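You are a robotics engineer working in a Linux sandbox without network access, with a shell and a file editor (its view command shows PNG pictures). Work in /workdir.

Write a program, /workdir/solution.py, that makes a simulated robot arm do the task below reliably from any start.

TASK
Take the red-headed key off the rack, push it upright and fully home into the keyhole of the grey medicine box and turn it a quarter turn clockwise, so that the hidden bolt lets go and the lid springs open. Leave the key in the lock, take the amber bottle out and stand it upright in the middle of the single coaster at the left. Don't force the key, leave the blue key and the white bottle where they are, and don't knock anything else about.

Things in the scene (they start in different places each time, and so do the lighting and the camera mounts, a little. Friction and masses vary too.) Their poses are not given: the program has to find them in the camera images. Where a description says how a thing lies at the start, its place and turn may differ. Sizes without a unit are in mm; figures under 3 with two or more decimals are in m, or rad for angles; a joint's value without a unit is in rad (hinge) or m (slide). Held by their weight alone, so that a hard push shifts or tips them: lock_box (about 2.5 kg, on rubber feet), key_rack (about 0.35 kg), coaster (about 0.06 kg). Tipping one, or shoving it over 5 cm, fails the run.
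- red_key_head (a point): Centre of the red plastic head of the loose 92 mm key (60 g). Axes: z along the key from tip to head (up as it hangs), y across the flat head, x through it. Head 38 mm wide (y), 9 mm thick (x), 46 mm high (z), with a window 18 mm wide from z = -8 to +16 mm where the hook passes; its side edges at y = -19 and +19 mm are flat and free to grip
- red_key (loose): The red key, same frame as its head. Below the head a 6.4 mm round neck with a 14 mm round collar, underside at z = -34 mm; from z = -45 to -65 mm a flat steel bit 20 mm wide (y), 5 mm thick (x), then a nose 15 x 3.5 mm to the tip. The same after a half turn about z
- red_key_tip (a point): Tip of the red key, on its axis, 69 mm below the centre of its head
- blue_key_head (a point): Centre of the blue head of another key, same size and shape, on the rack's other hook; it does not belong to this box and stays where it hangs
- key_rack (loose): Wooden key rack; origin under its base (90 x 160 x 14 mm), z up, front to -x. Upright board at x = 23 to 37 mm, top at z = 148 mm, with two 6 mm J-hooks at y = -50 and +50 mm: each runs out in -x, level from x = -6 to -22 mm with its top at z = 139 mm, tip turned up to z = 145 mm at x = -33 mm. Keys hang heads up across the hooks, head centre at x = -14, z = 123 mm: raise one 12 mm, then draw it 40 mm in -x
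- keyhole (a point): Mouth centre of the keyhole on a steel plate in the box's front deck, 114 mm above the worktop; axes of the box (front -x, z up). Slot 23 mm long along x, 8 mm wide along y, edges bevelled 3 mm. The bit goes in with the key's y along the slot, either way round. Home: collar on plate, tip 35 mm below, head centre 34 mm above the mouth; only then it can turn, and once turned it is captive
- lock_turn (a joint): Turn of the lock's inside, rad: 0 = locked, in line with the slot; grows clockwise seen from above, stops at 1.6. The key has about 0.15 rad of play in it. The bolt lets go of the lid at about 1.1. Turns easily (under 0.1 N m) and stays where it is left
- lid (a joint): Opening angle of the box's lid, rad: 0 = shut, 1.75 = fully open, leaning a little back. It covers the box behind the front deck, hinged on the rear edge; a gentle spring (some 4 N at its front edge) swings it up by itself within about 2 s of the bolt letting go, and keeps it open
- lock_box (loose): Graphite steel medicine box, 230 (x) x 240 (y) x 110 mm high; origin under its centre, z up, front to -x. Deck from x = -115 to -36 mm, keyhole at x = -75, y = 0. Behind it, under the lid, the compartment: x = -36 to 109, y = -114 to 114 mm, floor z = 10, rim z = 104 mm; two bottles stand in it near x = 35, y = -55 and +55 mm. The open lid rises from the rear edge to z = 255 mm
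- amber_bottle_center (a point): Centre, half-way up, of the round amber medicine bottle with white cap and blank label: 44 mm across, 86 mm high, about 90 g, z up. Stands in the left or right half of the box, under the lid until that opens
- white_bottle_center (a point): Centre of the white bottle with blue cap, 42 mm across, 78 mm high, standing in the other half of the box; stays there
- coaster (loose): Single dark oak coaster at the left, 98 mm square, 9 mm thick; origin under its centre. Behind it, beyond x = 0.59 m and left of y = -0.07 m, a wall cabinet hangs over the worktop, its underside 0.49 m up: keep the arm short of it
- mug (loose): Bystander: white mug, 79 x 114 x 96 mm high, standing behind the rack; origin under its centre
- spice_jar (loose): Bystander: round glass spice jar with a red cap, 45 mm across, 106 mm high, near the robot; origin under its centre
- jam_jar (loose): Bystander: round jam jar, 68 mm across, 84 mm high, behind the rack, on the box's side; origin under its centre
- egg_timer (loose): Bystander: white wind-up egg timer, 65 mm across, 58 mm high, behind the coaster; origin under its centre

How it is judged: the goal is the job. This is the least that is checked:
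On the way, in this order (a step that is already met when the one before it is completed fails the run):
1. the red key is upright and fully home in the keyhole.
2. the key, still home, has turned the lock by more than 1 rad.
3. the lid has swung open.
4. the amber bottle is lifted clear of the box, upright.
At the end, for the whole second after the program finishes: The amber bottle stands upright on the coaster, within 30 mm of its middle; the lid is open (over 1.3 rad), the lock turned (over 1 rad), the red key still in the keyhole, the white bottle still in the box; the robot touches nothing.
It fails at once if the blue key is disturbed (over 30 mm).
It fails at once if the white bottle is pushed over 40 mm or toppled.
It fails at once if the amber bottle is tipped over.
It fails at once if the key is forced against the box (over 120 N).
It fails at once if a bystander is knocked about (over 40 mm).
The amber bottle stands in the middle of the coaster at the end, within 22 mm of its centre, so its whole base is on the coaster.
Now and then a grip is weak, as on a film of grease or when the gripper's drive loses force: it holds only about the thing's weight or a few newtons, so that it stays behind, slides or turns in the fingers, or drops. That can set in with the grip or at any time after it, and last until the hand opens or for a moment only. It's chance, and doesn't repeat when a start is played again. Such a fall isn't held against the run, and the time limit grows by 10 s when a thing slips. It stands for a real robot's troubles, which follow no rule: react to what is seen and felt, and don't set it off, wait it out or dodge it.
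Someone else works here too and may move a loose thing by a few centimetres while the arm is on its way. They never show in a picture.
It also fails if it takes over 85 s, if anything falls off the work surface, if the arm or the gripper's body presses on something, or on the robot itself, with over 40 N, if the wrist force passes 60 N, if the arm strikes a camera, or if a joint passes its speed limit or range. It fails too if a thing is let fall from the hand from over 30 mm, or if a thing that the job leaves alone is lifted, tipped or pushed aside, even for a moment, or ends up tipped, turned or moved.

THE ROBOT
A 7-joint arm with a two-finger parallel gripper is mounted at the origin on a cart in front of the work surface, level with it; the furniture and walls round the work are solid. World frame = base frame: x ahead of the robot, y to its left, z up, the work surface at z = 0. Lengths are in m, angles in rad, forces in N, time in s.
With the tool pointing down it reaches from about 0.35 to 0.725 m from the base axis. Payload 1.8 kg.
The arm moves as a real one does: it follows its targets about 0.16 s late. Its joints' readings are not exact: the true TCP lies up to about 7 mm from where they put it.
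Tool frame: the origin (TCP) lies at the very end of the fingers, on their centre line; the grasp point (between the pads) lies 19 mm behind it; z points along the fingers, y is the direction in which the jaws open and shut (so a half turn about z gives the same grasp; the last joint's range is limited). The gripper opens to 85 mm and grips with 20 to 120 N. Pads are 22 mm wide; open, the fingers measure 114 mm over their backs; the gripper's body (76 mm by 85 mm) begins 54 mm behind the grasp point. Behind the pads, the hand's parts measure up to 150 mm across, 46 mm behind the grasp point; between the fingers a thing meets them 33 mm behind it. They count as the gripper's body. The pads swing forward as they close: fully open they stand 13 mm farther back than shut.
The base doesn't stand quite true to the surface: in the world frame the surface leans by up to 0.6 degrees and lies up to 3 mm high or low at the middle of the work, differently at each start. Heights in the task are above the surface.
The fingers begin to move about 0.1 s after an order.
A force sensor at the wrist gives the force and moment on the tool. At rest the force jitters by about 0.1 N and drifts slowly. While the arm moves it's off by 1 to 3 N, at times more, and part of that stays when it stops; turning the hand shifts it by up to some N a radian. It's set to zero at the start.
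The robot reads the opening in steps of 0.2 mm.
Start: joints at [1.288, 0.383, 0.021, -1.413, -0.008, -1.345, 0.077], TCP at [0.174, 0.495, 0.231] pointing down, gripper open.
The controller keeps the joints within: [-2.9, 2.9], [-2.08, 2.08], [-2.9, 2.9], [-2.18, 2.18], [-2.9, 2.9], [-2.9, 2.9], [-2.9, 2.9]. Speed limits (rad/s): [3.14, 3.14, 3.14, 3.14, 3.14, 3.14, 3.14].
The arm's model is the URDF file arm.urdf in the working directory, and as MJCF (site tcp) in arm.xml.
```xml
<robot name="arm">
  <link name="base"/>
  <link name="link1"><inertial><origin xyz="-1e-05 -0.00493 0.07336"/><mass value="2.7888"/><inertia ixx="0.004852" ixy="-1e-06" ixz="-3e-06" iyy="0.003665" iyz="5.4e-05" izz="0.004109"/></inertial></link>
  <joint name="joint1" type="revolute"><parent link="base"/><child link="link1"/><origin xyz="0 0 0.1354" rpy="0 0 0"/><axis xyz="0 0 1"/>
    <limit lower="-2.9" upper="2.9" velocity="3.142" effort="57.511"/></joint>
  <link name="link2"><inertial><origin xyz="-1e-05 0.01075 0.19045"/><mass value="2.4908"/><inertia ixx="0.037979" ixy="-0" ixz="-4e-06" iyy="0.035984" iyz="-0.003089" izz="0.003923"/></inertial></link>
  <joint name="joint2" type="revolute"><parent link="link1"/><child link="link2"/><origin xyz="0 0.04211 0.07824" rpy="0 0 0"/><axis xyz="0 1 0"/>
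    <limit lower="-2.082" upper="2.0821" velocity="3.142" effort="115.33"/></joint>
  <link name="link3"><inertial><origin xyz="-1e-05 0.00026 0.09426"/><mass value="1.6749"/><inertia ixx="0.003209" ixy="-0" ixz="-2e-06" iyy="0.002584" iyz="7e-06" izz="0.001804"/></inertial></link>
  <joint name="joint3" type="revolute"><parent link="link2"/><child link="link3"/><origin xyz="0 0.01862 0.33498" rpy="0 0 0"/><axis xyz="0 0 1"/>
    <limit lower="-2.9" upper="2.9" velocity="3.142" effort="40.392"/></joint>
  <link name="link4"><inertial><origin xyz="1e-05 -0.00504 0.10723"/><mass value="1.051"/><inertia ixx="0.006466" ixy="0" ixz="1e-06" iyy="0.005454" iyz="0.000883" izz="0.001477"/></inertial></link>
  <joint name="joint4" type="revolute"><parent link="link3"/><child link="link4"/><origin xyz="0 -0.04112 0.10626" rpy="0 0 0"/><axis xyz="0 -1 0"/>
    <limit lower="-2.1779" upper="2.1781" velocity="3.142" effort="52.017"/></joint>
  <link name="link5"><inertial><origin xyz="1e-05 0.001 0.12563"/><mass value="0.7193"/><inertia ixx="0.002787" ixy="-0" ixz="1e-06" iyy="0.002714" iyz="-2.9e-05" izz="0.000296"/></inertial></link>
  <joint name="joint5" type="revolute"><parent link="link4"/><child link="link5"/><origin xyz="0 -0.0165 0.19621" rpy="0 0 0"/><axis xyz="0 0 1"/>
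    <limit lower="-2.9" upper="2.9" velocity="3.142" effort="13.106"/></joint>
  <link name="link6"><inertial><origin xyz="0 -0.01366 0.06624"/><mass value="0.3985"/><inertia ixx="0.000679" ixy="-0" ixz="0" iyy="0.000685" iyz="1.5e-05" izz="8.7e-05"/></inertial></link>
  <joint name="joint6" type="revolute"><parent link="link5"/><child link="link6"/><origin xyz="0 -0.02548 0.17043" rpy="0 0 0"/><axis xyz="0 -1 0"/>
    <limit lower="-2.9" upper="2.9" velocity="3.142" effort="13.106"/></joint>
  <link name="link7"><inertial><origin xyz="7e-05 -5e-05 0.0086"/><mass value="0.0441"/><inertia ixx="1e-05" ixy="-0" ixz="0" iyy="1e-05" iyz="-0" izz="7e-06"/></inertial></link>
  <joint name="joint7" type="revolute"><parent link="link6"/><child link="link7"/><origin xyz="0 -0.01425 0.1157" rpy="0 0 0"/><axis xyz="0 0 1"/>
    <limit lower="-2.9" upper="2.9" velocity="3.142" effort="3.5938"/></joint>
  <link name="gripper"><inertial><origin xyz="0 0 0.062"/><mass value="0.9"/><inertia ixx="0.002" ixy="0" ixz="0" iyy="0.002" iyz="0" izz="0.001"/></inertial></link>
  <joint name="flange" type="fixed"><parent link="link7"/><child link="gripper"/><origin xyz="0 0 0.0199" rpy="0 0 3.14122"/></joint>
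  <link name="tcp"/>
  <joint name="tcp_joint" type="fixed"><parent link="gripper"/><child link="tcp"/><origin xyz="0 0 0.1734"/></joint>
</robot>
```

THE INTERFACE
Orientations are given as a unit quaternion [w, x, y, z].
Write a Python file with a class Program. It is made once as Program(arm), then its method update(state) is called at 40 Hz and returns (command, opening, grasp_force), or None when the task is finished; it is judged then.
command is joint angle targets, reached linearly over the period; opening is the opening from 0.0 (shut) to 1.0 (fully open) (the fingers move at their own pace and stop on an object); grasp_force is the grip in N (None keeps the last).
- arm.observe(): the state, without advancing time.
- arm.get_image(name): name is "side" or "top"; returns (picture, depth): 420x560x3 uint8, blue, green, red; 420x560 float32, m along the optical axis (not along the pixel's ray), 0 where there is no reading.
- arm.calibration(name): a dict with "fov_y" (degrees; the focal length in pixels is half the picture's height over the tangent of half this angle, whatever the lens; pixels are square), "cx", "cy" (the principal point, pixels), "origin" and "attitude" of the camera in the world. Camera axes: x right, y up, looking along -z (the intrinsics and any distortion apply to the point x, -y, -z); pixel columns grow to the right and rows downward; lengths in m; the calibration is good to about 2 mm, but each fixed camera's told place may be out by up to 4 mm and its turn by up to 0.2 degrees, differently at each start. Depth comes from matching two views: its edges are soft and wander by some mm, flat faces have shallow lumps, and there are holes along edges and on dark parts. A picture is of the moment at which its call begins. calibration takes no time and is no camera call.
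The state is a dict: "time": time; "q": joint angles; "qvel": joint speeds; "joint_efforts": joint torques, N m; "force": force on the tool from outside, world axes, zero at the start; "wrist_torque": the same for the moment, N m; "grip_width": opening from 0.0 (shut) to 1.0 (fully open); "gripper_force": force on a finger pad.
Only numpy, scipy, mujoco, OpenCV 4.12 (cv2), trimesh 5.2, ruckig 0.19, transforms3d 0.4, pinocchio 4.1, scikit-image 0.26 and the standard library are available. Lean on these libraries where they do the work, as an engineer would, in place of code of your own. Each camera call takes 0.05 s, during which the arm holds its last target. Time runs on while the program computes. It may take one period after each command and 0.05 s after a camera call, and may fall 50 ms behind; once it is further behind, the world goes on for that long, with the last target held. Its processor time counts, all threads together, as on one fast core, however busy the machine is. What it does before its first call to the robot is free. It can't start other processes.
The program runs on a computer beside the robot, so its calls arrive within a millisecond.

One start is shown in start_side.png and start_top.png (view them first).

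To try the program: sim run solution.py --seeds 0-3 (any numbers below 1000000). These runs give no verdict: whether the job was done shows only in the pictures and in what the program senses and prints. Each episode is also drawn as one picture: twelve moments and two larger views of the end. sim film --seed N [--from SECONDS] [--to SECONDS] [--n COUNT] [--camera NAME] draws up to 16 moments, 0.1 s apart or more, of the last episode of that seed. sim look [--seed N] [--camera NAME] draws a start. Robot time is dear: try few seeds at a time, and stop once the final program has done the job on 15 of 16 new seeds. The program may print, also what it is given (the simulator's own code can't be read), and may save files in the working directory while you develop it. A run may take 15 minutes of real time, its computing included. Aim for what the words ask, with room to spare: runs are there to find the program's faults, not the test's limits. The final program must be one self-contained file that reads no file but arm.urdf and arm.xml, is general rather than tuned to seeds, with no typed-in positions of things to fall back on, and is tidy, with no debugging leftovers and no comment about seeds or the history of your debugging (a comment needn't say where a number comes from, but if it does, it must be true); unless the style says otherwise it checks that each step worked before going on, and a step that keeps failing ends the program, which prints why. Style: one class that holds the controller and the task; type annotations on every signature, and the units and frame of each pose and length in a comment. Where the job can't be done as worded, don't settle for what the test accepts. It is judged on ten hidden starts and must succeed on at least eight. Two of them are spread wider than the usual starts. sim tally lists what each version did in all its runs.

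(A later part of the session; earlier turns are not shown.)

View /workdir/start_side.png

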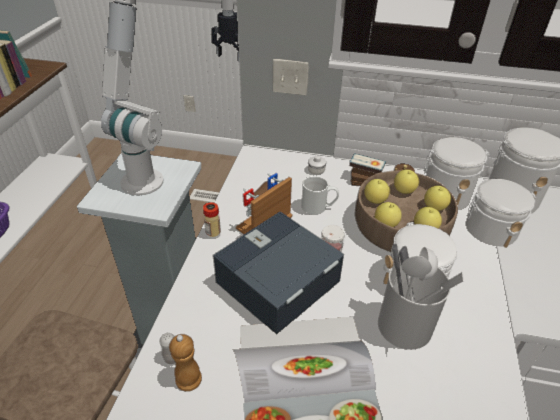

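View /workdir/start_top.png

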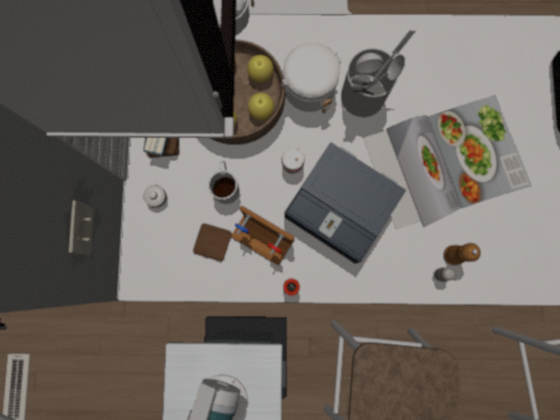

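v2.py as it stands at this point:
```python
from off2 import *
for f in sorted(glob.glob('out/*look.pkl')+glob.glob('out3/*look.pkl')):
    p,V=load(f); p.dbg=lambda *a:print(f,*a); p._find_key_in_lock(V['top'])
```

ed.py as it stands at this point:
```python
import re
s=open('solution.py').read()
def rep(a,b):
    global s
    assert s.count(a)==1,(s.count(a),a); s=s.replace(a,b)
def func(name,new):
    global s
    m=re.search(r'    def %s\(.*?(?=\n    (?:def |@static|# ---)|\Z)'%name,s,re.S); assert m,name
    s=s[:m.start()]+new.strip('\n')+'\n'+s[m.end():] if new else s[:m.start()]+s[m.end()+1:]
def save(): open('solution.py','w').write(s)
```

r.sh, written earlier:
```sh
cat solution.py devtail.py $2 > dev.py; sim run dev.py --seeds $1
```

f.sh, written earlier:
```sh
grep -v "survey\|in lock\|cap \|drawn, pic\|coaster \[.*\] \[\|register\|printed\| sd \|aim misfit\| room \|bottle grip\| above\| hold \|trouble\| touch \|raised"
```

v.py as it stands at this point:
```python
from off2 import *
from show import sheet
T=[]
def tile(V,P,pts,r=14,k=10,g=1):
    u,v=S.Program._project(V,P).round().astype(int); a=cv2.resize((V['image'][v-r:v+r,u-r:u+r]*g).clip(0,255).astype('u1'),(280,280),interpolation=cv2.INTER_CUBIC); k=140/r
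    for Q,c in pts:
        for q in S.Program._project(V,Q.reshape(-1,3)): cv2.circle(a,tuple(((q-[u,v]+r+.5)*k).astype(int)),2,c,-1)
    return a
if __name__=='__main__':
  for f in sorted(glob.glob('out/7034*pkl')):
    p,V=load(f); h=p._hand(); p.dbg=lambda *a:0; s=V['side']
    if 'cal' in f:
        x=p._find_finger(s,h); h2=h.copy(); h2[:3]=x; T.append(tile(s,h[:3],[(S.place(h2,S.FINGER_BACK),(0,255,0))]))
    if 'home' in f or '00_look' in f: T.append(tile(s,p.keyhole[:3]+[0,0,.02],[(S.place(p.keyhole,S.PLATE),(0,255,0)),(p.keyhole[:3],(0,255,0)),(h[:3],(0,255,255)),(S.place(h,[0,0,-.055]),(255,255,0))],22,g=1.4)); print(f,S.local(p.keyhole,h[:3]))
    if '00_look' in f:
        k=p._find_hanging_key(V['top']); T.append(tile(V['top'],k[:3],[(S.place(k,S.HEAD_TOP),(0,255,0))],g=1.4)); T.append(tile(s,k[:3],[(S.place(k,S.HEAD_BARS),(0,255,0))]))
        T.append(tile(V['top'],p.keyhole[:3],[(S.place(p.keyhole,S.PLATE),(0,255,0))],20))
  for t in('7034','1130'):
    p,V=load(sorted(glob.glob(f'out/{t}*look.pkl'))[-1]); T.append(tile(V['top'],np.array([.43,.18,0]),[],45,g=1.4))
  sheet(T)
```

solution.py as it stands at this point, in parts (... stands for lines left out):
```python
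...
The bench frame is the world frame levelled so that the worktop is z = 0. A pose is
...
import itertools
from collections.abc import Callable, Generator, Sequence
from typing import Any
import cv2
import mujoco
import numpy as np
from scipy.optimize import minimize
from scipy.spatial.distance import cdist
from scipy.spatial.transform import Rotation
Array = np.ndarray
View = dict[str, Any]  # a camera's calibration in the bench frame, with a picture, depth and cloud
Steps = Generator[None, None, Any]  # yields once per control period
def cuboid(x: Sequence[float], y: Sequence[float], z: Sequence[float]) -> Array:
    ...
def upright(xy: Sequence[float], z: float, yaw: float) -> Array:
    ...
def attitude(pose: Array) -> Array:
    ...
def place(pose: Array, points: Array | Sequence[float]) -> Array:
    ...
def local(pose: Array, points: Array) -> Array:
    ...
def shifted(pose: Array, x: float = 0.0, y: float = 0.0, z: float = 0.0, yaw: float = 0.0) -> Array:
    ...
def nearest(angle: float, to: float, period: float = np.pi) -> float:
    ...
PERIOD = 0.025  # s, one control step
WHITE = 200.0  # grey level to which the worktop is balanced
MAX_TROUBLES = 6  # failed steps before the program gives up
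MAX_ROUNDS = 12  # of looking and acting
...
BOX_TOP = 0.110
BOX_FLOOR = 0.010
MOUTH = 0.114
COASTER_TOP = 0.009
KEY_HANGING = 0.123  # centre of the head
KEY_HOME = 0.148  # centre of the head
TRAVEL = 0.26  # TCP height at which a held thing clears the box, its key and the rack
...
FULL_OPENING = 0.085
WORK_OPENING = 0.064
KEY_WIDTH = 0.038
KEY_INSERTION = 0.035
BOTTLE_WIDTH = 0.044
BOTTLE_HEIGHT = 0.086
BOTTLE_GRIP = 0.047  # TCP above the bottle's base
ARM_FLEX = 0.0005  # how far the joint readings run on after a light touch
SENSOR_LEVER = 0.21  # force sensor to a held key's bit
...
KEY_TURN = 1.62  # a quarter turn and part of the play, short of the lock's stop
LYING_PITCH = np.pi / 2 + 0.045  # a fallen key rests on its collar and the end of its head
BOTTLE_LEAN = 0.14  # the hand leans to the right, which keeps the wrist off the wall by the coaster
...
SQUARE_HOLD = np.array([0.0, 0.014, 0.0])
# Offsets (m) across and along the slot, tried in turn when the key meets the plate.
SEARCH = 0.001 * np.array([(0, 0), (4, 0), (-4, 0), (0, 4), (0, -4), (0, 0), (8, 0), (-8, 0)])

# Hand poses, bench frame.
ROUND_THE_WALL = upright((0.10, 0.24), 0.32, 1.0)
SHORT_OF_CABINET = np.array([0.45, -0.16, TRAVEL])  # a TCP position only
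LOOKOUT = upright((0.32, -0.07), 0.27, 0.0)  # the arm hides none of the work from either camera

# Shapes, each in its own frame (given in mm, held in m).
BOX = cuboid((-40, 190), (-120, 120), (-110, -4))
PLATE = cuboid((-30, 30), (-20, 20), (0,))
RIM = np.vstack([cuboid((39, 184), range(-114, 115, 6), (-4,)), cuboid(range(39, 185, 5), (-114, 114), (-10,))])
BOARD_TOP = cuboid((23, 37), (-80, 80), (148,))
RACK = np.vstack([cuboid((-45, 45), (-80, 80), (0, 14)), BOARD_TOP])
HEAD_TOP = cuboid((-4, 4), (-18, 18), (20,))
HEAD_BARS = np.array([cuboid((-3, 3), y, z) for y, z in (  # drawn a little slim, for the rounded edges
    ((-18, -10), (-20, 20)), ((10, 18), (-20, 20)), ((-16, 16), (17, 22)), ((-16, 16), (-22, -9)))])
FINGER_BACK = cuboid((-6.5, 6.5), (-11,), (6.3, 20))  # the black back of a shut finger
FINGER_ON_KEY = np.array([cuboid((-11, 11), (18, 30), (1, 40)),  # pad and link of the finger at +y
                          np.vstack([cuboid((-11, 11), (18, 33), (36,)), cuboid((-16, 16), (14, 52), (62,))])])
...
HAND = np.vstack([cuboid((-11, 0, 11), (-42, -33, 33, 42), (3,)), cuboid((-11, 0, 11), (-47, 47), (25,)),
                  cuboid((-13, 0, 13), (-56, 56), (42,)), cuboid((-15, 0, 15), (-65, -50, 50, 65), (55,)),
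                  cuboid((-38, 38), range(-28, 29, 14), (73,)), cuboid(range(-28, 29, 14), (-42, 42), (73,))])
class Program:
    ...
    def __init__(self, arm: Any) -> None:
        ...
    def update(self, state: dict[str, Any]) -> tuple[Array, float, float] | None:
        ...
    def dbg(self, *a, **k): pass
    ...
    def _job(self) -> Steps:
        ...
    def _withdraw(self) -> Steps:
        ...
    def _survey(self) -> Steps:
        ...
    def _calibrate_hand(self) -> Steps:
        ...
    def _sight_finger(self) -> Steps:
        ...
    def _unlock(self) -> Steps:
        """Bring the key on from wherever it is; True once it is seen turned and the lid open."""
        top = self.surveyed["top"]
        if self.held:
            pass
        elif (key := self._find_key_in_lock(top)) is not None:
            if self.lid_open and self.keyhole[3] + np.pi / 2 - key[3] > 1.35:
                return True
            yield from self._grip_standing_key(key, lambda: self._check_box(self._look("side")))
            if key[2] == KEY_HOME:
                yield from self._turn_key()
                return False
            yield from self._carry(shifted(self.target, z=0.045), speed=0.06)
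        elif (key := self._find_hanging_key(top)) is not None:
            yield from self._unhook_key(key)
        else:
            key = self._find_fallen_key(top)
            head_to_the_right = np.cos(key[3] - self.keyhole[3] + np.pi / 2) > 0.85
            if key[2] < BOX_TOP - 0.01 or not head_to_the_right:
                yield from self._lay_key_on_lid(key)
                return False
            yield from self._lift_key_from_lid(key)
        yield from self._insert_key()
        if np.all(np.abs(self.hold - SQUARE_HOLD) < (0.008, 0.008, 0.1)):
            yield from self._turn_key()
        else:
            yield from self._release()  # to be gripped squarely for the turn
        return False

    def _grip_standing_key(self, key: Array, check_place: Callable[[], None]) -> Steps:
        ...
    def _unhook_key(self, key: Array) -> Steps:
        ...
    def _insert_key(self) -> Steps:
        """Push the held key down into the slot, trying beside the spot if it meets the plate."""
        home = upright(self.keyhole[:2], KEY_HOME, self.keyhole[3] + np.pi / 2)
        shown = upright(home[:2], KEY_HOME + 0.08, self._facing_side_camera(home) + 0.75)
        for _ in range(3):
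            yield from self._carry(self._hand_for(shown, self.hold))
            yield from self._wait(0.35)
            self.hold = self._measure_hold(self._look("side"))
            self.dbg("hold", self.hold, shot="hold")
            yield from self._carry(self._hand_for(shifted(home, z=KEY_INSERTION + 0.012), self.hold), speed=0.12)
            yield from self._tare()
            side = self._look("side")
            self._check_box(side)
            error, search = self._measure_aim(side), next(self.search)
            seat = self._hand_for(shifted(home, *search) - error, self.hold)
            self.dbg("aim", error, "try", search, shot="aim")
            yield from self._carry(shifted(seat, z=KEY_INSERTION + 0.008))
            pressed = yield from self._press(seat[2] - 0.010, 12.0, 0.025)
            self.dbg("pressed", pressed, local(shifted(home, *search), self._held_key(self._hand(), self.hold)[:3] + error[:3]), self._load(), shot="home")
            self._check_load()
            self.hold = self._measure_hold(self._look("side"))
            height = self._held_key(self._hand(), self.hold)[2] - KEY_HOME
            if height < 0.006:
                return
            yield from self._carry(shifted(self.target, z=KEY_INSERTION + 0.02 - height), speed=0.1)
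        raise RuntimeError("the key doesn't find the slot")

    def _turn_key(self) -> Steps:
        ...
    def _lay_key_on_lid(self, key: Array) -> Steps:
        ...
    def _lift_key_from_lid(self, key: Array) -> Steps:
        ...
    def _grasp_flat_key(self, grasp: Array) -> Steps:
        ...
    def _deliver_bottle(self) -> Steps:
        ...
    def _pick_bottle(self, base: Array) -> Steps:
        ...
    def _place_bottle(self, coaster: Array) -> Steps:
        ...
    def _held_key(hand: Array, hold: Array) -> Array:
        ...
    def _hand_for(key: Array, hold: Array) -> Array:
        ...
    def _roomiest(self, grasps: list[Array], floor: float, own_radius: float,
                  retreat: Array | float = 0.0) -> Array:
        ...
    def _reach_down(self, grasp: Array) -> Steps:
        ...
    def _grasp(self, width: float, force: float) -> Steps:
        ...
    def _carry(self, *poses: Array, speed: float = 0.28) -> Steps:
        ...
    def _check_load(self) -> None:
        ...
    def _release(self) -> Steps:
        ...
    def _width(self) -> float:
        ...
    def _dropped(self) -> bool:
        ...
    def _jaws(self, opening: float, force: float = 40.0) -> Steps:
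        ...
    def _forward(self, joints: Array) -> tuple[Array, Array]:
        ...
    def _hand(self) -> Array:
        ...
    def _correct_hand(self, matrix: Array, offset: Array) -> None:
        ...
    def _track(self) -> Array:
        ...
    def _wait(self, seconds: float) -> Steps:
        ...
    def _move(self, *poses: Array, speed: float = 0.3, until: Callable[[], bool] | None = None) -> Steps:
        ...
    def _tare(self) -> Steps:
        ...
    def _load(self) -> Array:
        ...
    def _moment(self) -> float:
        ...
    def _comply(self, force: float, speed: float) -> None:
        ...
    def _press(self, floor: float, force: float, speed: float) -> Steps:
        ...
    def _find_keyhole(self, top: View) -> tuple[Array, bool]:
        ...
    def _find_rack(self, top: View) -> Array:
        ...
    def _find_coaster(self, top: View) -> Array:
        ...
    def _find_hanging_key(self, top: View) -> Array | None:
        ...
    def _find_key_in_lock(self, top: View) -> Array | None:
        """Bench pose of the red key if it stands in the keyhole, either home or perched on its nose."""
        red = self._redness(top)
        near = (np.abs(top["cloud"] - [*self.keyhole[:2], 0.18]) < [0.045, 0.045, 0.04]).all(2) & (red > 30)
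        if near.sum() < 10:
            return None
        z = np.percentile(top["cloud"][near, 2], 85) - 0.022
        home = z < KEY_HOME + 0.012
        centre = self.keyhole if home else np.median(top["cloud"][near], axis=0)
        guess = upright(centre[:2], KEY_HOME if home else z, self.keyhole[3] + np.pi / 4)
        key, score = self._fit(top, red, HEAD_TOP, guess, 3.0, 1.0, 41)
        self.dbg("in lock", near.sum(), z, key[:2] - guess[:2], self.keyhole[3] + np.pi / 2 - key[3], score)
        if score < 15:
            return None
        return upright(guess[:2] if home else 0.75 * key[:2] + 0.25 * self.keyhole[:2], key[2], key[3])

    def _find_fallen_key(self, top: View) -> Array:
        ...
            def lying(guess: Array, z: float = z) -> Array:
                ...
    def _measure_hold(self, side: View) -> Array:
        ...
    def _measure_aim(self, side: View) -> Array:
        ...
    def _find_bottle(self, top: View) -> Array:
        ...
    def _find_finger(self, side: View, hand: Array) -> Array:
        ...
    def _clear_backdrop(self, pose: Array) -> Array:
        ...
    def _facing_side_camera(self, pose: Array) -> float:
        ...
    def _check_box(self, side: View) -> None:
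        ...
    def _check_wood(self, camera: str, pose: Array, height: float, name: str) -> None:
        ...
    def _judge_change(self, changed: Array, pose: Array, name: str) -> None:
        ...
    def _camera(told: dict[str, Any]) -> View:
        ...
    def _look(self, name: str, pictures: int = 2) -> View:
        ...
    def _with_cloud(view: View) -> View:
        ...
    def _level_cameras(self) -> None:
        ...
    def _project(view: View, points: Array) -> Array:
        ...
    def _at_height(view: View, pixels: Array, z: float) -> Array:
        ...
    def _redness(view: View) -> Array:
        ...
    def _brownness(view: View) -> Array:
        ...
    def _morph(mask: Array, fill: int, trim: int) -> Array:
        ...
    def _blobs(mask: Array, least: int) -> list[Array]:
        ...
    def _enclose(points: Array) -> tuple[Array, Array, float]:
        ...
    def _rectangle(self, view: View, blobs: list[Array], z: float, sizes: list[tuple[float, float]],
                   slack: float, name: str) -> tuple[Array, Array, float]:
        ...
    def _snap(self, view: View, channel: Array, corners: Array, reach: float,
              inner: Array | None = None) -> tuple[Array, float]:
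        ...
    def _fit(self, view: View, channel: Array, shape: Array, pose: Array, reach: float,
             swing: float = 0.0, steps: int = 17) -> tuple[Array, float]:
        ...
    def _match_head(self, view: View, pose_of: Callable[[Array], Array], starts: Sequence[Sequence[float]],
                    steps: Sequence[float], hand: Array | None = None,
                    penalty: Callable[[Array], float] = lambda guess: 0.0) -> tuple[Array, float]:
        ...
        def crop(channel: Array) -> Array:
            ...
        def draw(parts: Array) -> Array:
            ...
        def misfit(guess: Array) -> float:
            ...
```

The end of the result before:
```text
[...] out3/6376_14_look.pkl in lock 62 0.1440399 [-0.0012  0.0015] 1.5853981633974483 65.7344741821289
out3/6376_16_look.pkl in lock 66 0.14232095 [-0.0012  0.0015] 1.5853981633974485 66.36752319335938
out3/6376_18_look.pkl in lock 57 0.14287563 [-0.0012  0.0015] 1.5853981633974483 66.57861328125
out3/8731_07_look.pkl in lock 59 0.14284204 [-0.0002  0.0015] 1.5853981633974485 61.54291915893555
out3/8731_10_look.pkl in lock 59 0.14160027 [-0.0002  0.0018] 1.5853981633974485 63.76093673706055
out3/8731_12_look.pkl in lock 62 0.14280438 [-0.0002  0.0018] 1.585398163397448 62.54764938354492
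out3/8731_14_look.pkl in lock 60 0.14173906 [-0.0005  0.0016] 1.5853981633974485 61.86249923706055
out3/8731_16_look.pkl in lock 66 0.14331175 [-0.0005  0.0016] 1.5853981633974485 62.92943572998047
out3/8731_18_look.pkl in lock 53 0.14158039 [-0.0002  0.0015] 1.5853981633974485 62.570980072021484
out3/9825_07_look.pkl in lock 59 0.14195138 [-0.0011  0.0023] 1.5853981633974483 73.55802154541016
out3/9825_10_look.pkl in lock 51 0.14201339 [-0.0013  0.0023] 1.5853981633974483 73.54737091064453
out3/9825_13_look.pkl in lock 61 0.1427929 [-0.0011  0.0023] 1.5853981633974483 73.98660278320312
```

```bash
cd /workdir; sed -i 's/, 85) - 0.022/, 85) - 0.018/' solution.py; cat > m.py <<'E'
MODES={'4297':'drop_mid','5405':'drop_box','8731':'drop_rack','6216':'drop_hook','4383':'drop_mid'}
E
cat m.py inj.py > x.py; rm -r out; mkdir out; sed -i 's/in lock\\|//; s/ room \\|//' f.sh; sh r.sh 7,8,10,15,17 x.py >run.txt; sh f.sh <run.txt | sed 's/fallen.*(\(0\.[0-9]\{3\}\)[0-9]*, array/fallen \1/'
```

```text
seed 7: ran (21.45 s)
  peaks (forces smoothed over 0.04 s; joint_speed as a share of its limit): {'wrist_N': 11.8, 'joint_speed': 0.72}
    Traceback (most recent call last):
      File "/workdir/dev.py", line 1004, in update
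        try: r = super().update(st)
                 ~~~~~~~~~~~~~~^^^^
      File "/workdir/dev.py", line 151, in update
        next(self.script)
        ~~~~^^^^^^^^^^^^^
      File "/workdir/dev.py", line 174, in _job
        self.unlocked = self.unlocked or (yield from self._unlock())
                                          ^^^^^^^^^^^^^^^^^^^^^^^^^
      File "/workdir/dev.py", line 268, in _unlock
        yield from self._lay_key_on_lid(key)
      File "/workdir/dev.py", line 364, in _lay_key_on_lid
        out = shifted(self.rack, x=-under_hooks * (ends[:, 0].max() + 0.045), z=0.012) - self.rack
                                   ^^^^^^^^^^^^
    TypeError: The numpy boolean negative, the `-` operator, is not supported, use the `~` operator or the logical_not function instead.
    tag 4297
    14.4 grasp 0.0365 79.5711 [ 0.1965  0.1622  2.8554  0.066   0.0142 -0.0043]
    INJECT drop_mid 18.125 [ 0.3978 -0.0991  0.2258]
    18.3 s: the load slipped out of the fingers
    19.9 fallen 0.132([ 0.3187, -0.2505,  0.0044, -2.8899,  1.6158,  0.    ]))]
seed 8: ran (24.37 s)
  peaks (forces smoothed over 0.04 s; joint_speed as a share of its limit): {'wrist_N': 11.44, 'joint_speed': 0.72}; upsets: ['coaster was moved 16 mm at 13.4 s']
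    tag 5405
    13.9 grasp 0.0365 79.6467 [-0.1294  0.2861  2.3716 -0.0122  0.     -0.0058]
    INJECT drop_box 18.3 [ 0.4003 -0.3     0.217 ]
    18.8 measure [0.     0.0184 0.0006] 0.9336
    18.8 s: can't make out the key in the fingers
    18.8 s: the load slipped out of the fingers
    20.7 fallen 0.648([ 0.7002, -0.6984,  0.0001,  1.0111,  1.6158,  0.    ]))]
    20.7 s: can't see the red key lying anywhere
    21.4 fallen 0.654([ 0.7008, -0.6973,  0.0012,  1.0082,  1.6158,  0.    ]))]
    21.4 s: can't see the red key lying anywhere
    22.0 fallen 0.495([ 0.5763, -0.6998,  0.0046,  0.9685,  1.6158,  0.    ]))]
    22.0 s: can't see the red key lying anywhere
    22.7 fallen 0.695([ 0.6983, -0.7125,  0.0015,  1.4162,  1.6158,  0.    ]))]
    22.7 s: can't see the red key lying anywhere
    Stopped at 22.7 s: could not unlock the box: can't see the red key lying anywhere
seed 10: ran (19.65 s)
  peaks (forces smoothed over 0.04 s; joint_speed as a share of its limit): {'wrist_N': 11.18, 'joint_speed': 0.65}
    Traceback (most recent call last):
      File "/workdir/dev.py", line 1004, in update
        try: r = super().update(st)
                 ~~~~~~~~~~~~~~^^^^
      File "/workdir/dev.py", line 151, in update
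        next(self.script)
        ~~~~^^^^^^^^^^^^^
      File "/workdir/dev.py", line 174, in _job
        self.unlocked = self.unlocked or (yield from self._unlock())
                                          ^^^^^^^^^^^^^^^^^^^^^^^^^
      File "/workdir/dev.py", line 268, in _unlock
        yield from self._lay_key_on_lid(key)
      File "/workdir/dev.py", line 364, in _lay_key_on_lid
        out = shifted(self.rack, x=-under_hooks * (ends[:, 0].max() + 0.045), z=0.012) - self.rack
                                   ^^^^^^^^^^^^
    TypeError: The numpy boolean negative, the `-` operator, is not supported, use the `~` operator or the logical_not function instead.
    tag 8731
    13.9 grasp 0.0365 79.6108 [-0.1786  0.2996  2.9664  0.0559 -0.0127 -0.0086]
    INJECT drop_rack 16.425 [ 0.4628 -0.0169  0.1367]
    16.6 s: the load slipped out of the fingers
    18.1 fallen 0.099([0.5247, 0.0034, 0.0168, 0.4419, 1.6158, 0.    ]))]
seed 15: ran (50.65 s)
  peaks (forces smoothed over 0.04 s; joint_speed as a share of its limit): {'wrist_N': 17.84, 'joint_speed': 0.71}
    tag 6216
    8.3 finger 0.0075j
    13.9 grasp 0.0365 79.1014 [0.1169 0.6615 3.4093 0.1067 0.0127 0.0028]
    INJECT drop_hook 14.5 [ 0.4666 -0.0201  0.1194]
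    14.7 snag 0.0007 0.0058 -0.0154
    15.0 s: the key stayed on its hook
    20.4 grasp 0.0365 79.6396 [-0.2922  0.4086  2.8163  0.0394  0.0039  0.0057]
    24.6 measure [-0.0001  0.0138  0.0009] 0.0683
    25.8 aim [0.0007 0.0005 0.     0.     0.     0.0001] try [0. 0.]
    28.4 pressed True [-0.0004 -0.      0.0004] [-1.5133  2.7795 16.8856  0.641   0.2906  0.0065]
    28.4 measure [ 0.0003  0.0157 -0.0014] 0.0393
    31.3 turned False [ 0.5845 -1.1015  8.6475  0.1601 -0.0834  0.0138] 0.0365
    33.5 in lock 65 0.1469 [0.0005 0.0012] 1.5854 63.1657
    33.5 room [10. 10.  8.  7.  6.  5.  6.  6.  7.  6.  5.  4.  4.  5.  7.  9.  9.  6.  4.  2.  1.  1.  2.  1.  0.  1.  2.  2.  1.  1.  2.  4.  5.  5.] 0
    38.6 grasp 0.0407 60.5535 [ 0.9591 -0.0513  6.6601  0.1684 -0.114  -0.0272]
    46.2 placed True [ 0.0013  0.0004 -0.0009 -0.0003 -0.0021 -0.0034] [-1.6221 -1.3544 13.7839  0.2003  0.652   0.0713]
    Done at 49.0 s: the box is open and the bottle is on the coaster
seed 17: ran (23.92 s)
  peaks (forces smoothed over 0.04 s; joint_speed as a share of its limit): {'wrist_N': 10.17, 'joint_speed': 0.72}
    tag 4383
    14.0 grasp 0.0365 79.512 [-0.3756  0.6847  2.5914  0.0519  0.0026 -0.0155]
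    INJECT drop_mid 17.725 [ 0.4191 -0.1983  0.2238]
    17.9 s: the load slipped out of the fingers
    19.6 fallen 0.494([ 0.4981, -0.6154,  0.0055, -0.0185,  1.6158,  0.    ]))]
    19.6 s: can't see the red key lying anywhere
    20.3 fallen 0.488([ 0.4977, -0.6148,  0.0053,  0.0191,  1.6158,  0.    ]))]
    20.3 s: can't see the red key lying anywhere
    20.9 fallen 0.488([ 0.4976, -0.6148,  0.0053,  0.001 ,  1.6158,  0.    ]))]
    20.9 s: can't see the red key lying anywhere
    21.6 fallen 0.479([ 0.4975, -0.6149,  0.0056, -0.0212,  1.6158,  0.    ]))]
    21.6 s: can't see the red key lying anywhere
    22.2 fallen 0.483([ 0.4981, -0.6151,  0.0051, -0.0086,  1.6158,  0.    ]))]
    22.2 s: can't see the red key lying anywhere
    Stopped at 22.2 s: could not unlock the box: can't see the red key lying anywhere
5 run
```

```bash
cd /workdir; sed -i 's/x=-under_hooks \* (ends\[:, 0\].max() + 0.045), z/x=-0.045 - ends[:, 0].max() if under_hooks else 0.0, z/' solution.py; cat > v2.py <<'E'
from v import *
T=[]
for t in('5405','4383'):
    p,V=load(sorted(glob.glob(f'out/{t}*look.pkl'))[1]); T+=[tile(V[n],p.keyhole[:3]+[0,.05,-.05],[],70) for n in('top','side')]
sheet([cv2.resize(t,None,fx=1.7,fy=1.7) for t in T],4)
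E
python3 v2.py
```

View /workdir/pics/a.png

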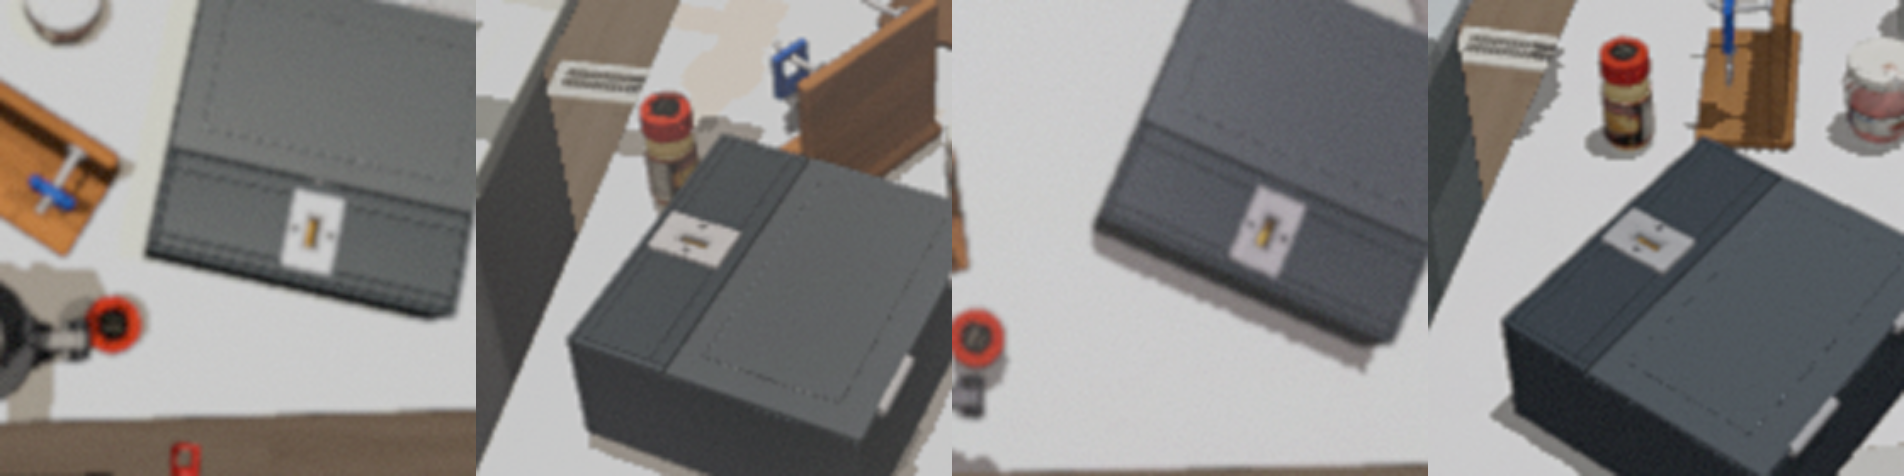

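```bash
cd /workdir; python3 - <<'E'
from ed import *
rep('''            key = self._find_fallen_key(top)
''','''            yield from self._move(RETRACTED)
            yield from self._wait(0.2)
            self.surveyed["top"] = self._look("top")
            key = self._find_fallen_key(self.surveyed["top"])
''')
rep('''LOOKOUT = upright((0.32, -0.07), 0.27, 0.0)  # the arm hides none of the work from either camera''','''LOOKOUT = upright((0.32, -0.07), 0.27, 0.0)  # box, rack and coaster are in view
RETRACTED = upright((0.23, -0.07), 0.31, 0.0)  # the worktop's front edge is in view too''')
rep('''        shown = upright(home[:2], KEY_HOME + 0.08, self._facing_side_camera(home) + 0.75)
''','''        over_lid = shifted(self.keyhole, x=0.045)  # a plain backdrop, and away from the box's edge
        shown = upright(over_lid[:2], KEY_HOME + 0.07, self._facing_side_camera(home) + 0.75)
''')
rep('''            yield from self._wait(0.35)
            self.hold =''','''            yield from self._wait(0.35)
            self._check_load()
            self.hold =''')
rep('''self._carry(self._hand_for(shifted(home, z=KEY_INSERTION + 0.012), self.hold), speed=0.12)''','''self._carry(self._hand_for(shifted(home, z=KEY_INSERTION + 0.012), self.hold), speed=0.12)''')
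save()
E
cat > m.py <<'E'
MODES={'4297':'drop_mid','5405':'drop_box','8731':'drop_rack','4383':'drop_mid'}
E
cat m.py inj.py > x.py; rm -r out; mkdir out;  sh r.sh 7,8,10,17 x.py >run.txt; sh f.sh <run.txt | sed 's/fallen.*(\(0\.[0-9]\{3\}\)[0-9]*, array/fallen \1/' | cut -c1-150
```

```text
seed 7: ran (63.03 s, 0.05 s of it while the program computed)
  peaks (forces smoothed over 0.04 s; joint_speed as a share of its limit): {'wrist_N': 21.25, 'joint_speed': 0.72}
    tag 4297
    14.4 grasp 0.0365 79.5711 [ 0.1965  0.1622  2.8554  0.066   0.0142 -0.0043]
    INJECT drop_mid 18.15 [ 0.4152 -0.1007  0.2222]
    18.3 s: the load slipped out of the fingers
    21.1 fallen 0.039([ 0.4203, -0.2678,  0.113 , -1.6217,  1.6158,  0.    ]))]
    25.8 flat [-0.0002  0.0003 -0.0072 -0.0078 -0.0069  0.0006]
    26.4 grasp 0.0344 100.1591 [-0.4884 -0.4678  2.5984  0.2268  0.0325  0.0272]
    29.1 measure [-0.0009  0.0006 -0.8209] 0.0374
    30.3 aim [ 0.0004 -0.0001  0.      0.      0.     -0.0006] try [0. 0.]
    33.0 pressed True [-0.0009 -0.0008  0.0006] [ 0.0745  6.7096 11.9975 -0.4227  0.86   -0.4875]
    33.0 measure [-0.0045  0.0021 -0.83  ] 0.0635
    35.6 in lock 66 0.1473 [0.0005 0.0015] -0.0146 74.3675
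    39.6 grasp 0.0367 79.6806 [-0.2722  0.0902  2.3962  0.0546 -0.0201  0.0115]
    41.3 measure [-0.0001  0.0138 -0.0001] 0.0513
    42.5 changed box 1134
    42.5 s: the box seems to have been moved
    46.2 measure [-0.0006  0.0137  0.    ] 0.0689
    47.4 aim [-0.0005  0.0008  0.      0.      0.      0.0008] try [0.004 0.   ]
    48.7 pressed True [ 0.     -0.0002  0.0344] [-2.8833  4.1022 20.5355  1.0111  0.6802  0.0297]
    48.7 measure [-0.0002  0.0152  0.0001] 0.0647
    50.1 measure [-0.0001  0.0138  0.0052] 0.053
    51.3 aim [-0.0001  0.0005  0.      0.      0.      0.0015] try [-0.004  0.   ]
    54.1 pressed True [ 0.0018  0.0006 -0.0001] [-2.0562  5.0954 20.1736  1.1251  0.3939  0.0046]
    54.1 measure [0.     0.015  0.0002] 0.0334
    57.0 turned False [-0.3409 -0.9688  7.212   0.1596 -0.1038  0.0363] 0.0365
    59.3 in lock 63 0.1443 [-0.0007  0.    ] 1.5354 85.8297
    59.3 room [1. 1. 1. 1. 1. 1. 0. 1. 0. 1. 0. 1. 1. 1. 0. 0. 1. 0. 1. 1. 1. 2. 3. 3. 1. 1. 1. 1. 1. 0. 1. 1. 0. 1.] 22
    59.3 s: there is no room for the hand to grip
    60.0 room [1. 1. 0. 1. 1. 0. 1. 0. 1. 1. 1. 0. 1. 1. 1. 0. 1. 1. 0. 0. 1. 3. 3. 4. 2. 0. 1. 2. 0. 1. 1. 0. 1. 0.] 23
    60.0 s: there is no room for the hand to grip
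    60.7 room [1. 1. 0. 1. 1. 1. 1. 1. 1. 1. 1. 1. 1. 1. 1. 1. 0. 1. 1. 0. 1. 3. 3. 3. 2. 1. 1. 1. 1. 0. 1. 0. 1. 1.] 22
    60.7 s: there is no room for the hand to grip
    61.3 room [0. 1. 0. 1. 2. 1. 1. 1. 0. 0. 0. 0. 1. 1. 1. 0. 0. 1. 1. 0. 1. 2. 4. 3. 2. 1. 1. 2. 0. 1. 0. 1. 0. 0.] 22
    61.3 s: there is no room for the hand to grip
    Stopped at 61.3 s: could not stand the bottle on the coaster: there is no room for the hand to grip
seed 8: ran (44.08 s, 0.05 s of it while the program computed)
  peaks (forces smoothed over 0.04 s; joint_speed as a share of its limit): {'wrist_N': 19.27, 'joint_speed': 0.71}; upsets: ['coaster was moved 16 mm
    tag 5405
    13.9 grasp 0.0365 79.6467 [-0.1294  0.2861  2.3716 -0.0122  0.     -0.0058]
    18.8 measure [ 0.0002  0.0137 -0.0026] 0.0374
    20.0 aim [-0.0003  0.0011  0.      0.      0.     -0.0001] try [0. 0.]
    22.6 pressed True [-0.0001 -0.0005 -0.0003] [-2.4595  2.3057 17.7483  0.5078  0.5712  0.0135]
    22.6 measure [ 0.0001  0.015  -0.    ] 0.0288
    25.5 turned False [-2.8446  5.6917  8.914   0.2772  0.3699  0.0122] 0.0365
    27.8 in lock 65 0.1451 [-0.0007  0.0005] 1.5354 79.522
    27.8 room [ 4.  4.  3.  1.  1.  1.  2.  2.  2.  3.  2.  2.  4.  6. 10.  9.  7.  7.  5.  5.  5.  5.  5.  5.  5.  5.  5.  5.  5.  2.  1.  3.  3.  1.
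    32.3 grasp 0.0405 60.7721 [-0.2379  0.3078  6.93    0.2137  0.0426  0.0276]
    39.6 placed True [ 0.0014  0.0005  0.0004 -0.0109 -0.0017 -0.0023] [-1.4611 -0.5056 12.1445  0.2145  0.5449  0.0559]
    Done at 42.5 s: the box is open and the bottle is on the coaster
seed 10: stopped at 85.00 s: out of time (85.0 s)
  peaks (forces smoothed over 0.04 s; joint_speed as a share of its limit): {'wrist_N': 21.14, 'joint_speed': 0.73}
    tag 8731
    13.9 grasp 0.0365 79.6108 [-0.1786  0.2996  2.9664  0.0559 -0.0127 -0.0086]
    INJECT drop_rack 16.425 [ 0.4627 -0.0169  0.1367]
    16.6 s: the load slipped out of the fingers
    19.2 fallen 0.082([0.524 , 0.0045, 0.0179, 0.4075, 1.6158, 0.    ]))]
    19.2 room [ 1.  1.  2. 14. 13. 12.  1.  0.  1. 15. 15. 12.  1.  1.  1.] 9
    23.4 flat [-0.0021 -0.0009 -0.005  -0.0037  0.0045  0.0025]
    24.0 grasp 0.0346 99.6147 [-0.4805 -0.1186  2.0089  0.0379 -0.1067 -0.0026]
    34.2 fallen 0.010([ 0.5232, -0.3431,  0.1138, -2.1051,  1.6158,  0.    ]))]
    38.7 flat [ 0.0002  0.0001 -0.0068 -0.012  -0.0066  0.0062]
    39.2 grasp 0.0344 99.671 [-1.6544 -0.3368  3.3657  0.3243 -0.0049  0.0976]
    41.9 measure [-0.0029 -0.0001 -0.8265] 0.0387
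    43.1 aim [-0.  0.  0.  0.  0. -0.] try [0. 0.]
    45.7 pressed True [-0.0011 -0.0004  0.0018] [-0.7533  5.5813 11.4771 -0.4546  0.9887 -0.5223]
    45.7 measure [-0.0042  0.0012 -0.8305] 0.0441
    48.4 in lock 53 0.1441 [-0.0012  0.0024] -0.0146 72.2171
    52.3 grasp 0.0365 79.8236 [ 0.3457 -0.3019  2.4394  0.0058  0.0104  0.0104]
    54.0 measure [-0.0004  0.0144  0.0003] 0.0378
    55.2 changed box 1514
    55.2 s: the box seems to have been moved
    58.8 measure [-0.0003  0.0146 -0.0008] 0.0286
    60.0 aim [-0.001   0.0012  0.      0.      0.     -0.    ] try [0.004 0.   ]
    61.2 pressed True [ 0.0001 -0.0001  0.0349] [-3.2188  3.1677 19.4702  0.7757  0.7824  0.0062]
    61.2 measure [-0.0001  0.0159 -0.0005] 0.0445
    62.7 measure [-0.0006  0.0153 -0.0008] 0.0394
    63.9 aim [-0.0005 -0.      0.      0.      0.     -0.    ] try [-0.004  0.   ]
    65.1 pressed True [-0.0011 -0.0001  0.0354] [-2.8714  2.6542 19.2262  0.7264  0.7406 -0.014 ]
    65.1 measure [-0.0004  0.0163 -0.0054] 0.0475
    66.5 measure [-0.0009  0.0154  0.    ] 0.0331
    67.7 aim [-0.0004 -0.0001  0.      0.      0.     -0.    ] try [0.    0.004]
    69.1 pressed True [-0.0007 -0.0009  0.0314] [ 0.5086  1.1793 13.4165  0.3256  0.0503 -0.0109]
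    69.1 measure [0.     0.016  0.0002] 0.0355
    69.7 s: the key doesn't find the slot
    73.2 measure [-0.0007  0.0157 -0.0002] 0.0326
    74.4 aim [-0.0001 -0.0005  0.      0.      0.      0.    ] try [ 0.    -0.004]
    75.8 pressed True [-0.     -0.0011  0.0315] [-0.5504  1.1771 13.0139  0.2791  0.0286  0.0231]
    75.8 measure [-0.0001  0.0157 -0.0002] 0.0426
    77.2 measure [-0.0006  0.015  -0.    ] 0.0389
    78.4 aim [-0.0002 -0.0003  0.      0.      0.      0.0052] try [0. 0.]
    81.0 pressed True [-0.0005 -0.0002  0.001 ] [-2.9052  2.3521 18.547   0.5877  0.623   0.0119]
    81.0 measure [-0.0009  0.0168  0.    ] 0.0416
    84.0 turned False [ 1.3379  0.424   9.714  -0.0174 -0.003   0.0591] 0.0365
seed 17: ran (96.22 s)
  peaks (forces smoothed over 0.04 s; joint_speed as a share of its limit): {'wrist_N': 27.36, 'joint_speed': 0.81}
    tag 4383
    14.0 grasp 0.0365 79.512 [-0.3756  0.6847  2.5914  0.0519  0.0026 -0.0155]
    INJECT drop_mid 17.75 [ 0.4389 -0.1961  0.2192]
    17.9 s: the load slipped out of the fingers
    20.9 fallen 0.011([ 0.4632, -0.3983,  0.1153, -1.5857,  1.6158,  0.    ]))]
    25.7 flat [-0.0012  0.0005 -0.0082 -0.0025 -0.0006  0.0075]
    26.3 grasp 0.0346 99.5572 [ 0.7206 -0.0759  1.1521  0.1173 -0.0881 -0.0864]
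    29.0 measure [ 0.0005 -0.0001 -0.8304] 0.0556
    30.2 aim [ 0.0025 -0.0023  0.      0.      0.     -0.    ] try [0. 0.]
    31.5 pressed True [-0.0016 -0.0012  0.038 ] [-1.3283  4.7277 12.0052 -0.5289  0.9337 -0.4397]
    31.5 measure [ 0.0004  0.001  -0.8776] 0.0851
    33.0 measure [ 0.0012  0.0001 -0.831 ] 0.0585
    34.1 aim [ 0.002  -0.0012  0.      0.      0.      0.0002] try [0.004 0.   ]
    35.4 pressed True [-0.0013 -0.0008  0.0373] [-1.8038  4.4681 11.0722 -0.483   0.9549 -0.4641]
    35.4 measure [-0.0001  0.001  -0.8869] 0.0891
    36.8 measure [ 0.0013  0.0002 -0.8316] 0.0566
    38.0 aim [ 0.0027 -0.0006  0.      0.      0.     -0.0001] try [-0.004  0.   ]
    39.5 pressed True [-0.002  -0.0009  0.0317] [ 0.9309  4.7176 10.3022 -0.3492  0.6492 -0.2506]
    39.5 measure [ 0.0005  0.0007 -0.8858] 0.0875
    40.1 s: the key doesn't find the slot
    44.2 measure [ 0.0003 -0.0002 -0.8306] 0.0545
    45.4 aim [0.0024 0.0001 0.     0.     0.     0.    ] try [0.    0.004]
    46.7 pressed True [-0.0018 -0.0009  0.0367] [-0.4727  5.2811 11.5424 -0.3625  0.7873 -0.3854]
    46.7 measure [ 0.0007  0.0011 -0.8635] 0.0887
    48.1 measure [ 0.0011  0.0002 -0.8314] 0.0573
    49.3 aim [ 0.0023 -0.0008  0.      0.      0.     -0.    ] try [ 0.    -0.004]
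    50.6 pressed True [-0.0022 -0.0006  0.037 ] [-0.5     5.1127 11.9022 -0.3994  0.8179 -0.3802]
    50.6 measure [ 0.0013  0.0007 -0.8791] 0.0879
    52.0 measure [ 0.0015 -0.     -0.8318] 0.0558
    53.2 aim [ 0.0022 -0.0002  0.      0.      0.      0.0008] try [0. 0.]
    54.5 pressed True [-0.0025 -0.0009  0.0367] [-0.676   4.8719 11.7441 -0.4056  0.8339 -0.3745]
    54.5 measure [ 0.0004  0.0011 -0.8847] 0.0901
    55.1 s: the key doesn't find the slot
    59.1 measure [ 0.0006 -0.0003 -0.8305] 0.0533
    60.3 aim [ 0.0029 -0.      0.      0.      0.     -0.0004] try [0.008 0.   ]
    61.6 pressed True [-0.0006 -0.0006  0.0369] [-1.5577  5.1407 11.2837 -0.3818  0.9025 -0.4575]
    61.6 measure [ 0.0007  0.0009 -0.8774] 0.0812
    63.1 measure [ 0.0016  0.0003 -0.8311] 0.0533
    64.2 aim [ 0.0027 -0.0005  0.      0.      0.     -0.    ] try [-0.008  0.   ]
    65.8 pressed True [-0.0015 -0.0008  0.0328] [ 0.0547  5.7919 11.1864 -0.2819  0.6286 -0.3448]
    65.8 measure [ 0.0026  0.0004 -0.8783] 0.0956
    67.2 measure [ 0.0024 -0.0004 -0.8724] 0.0516
    68.4 aim [-0.0002  0.0009  0.      0.      0.      0.0006] try [0. 0.]
    71.2 pressed True [ 0.0004  0.     -0.0021] [-0.2837  6.4363  9.7994 -0.3069  0.5973 -0.4128]
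    71.2 measure [ 0.0004  0.0006 -0.8782] 0.0518
    74.0 in lock 72 0.1469 [-0.001   0.0008] 0.0354 62.4147
    78.0 grasp 0.0365 79.8424 [-0.0732  0.0629  2.6088  0.0167 -0.0007  0.0142]
    79.7 measure [-0.0007  0.0094  0.    ] 0.0354
    80.9 aim [ 0.0002 -0.0024  0.      0.      0.     -0.0003] try [0.004 0.   ]
    82.2 pressed True [-0.0001 -0.0003  0.0348] [-1.8015  2.3496 17.4597  0.701   0.3891  0.0047]
    82.2 measure [-0.0012  0.0105  0.0304] 0.0771
    83.7 measure [-0.0008  0.0096 -0.0014] 0.0379
    84.8 aim [-0.0002 -0.0008  0.      0.      0.     -0.0017] try [-0.004  0.   ]
    86.2 pressed True [-0.0003 -0.0001  0.0333] [-2.354   3.6669 20.2101  0.9797  0.5888  0.0083]
    86.2 measure [-0.001   0.0118 -0.    ] 0.0486
    87.6 measure [-0.0009  0.0096  0.0003] 0.0426
    88.8 aim [-0.0003 -0.0009  0.      0.      0.     -0.0031] try [0.    0.004]
    91.9 pressed True [ 0.0007 -0.0028 -0.0014] [-1.976   2.36   16.7282  0.6706  0.404   0.0111]
    91.9 measure [ 0.0001 -0.0177 -0.6   ] 1.0
    91.9 s: can't make out the key in the fingers
    94.1 s: can't see the box
    94.6 s: can't see the box
    Stopped at 94.6 s: could not unlock the box: can't see the box
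4 run
```

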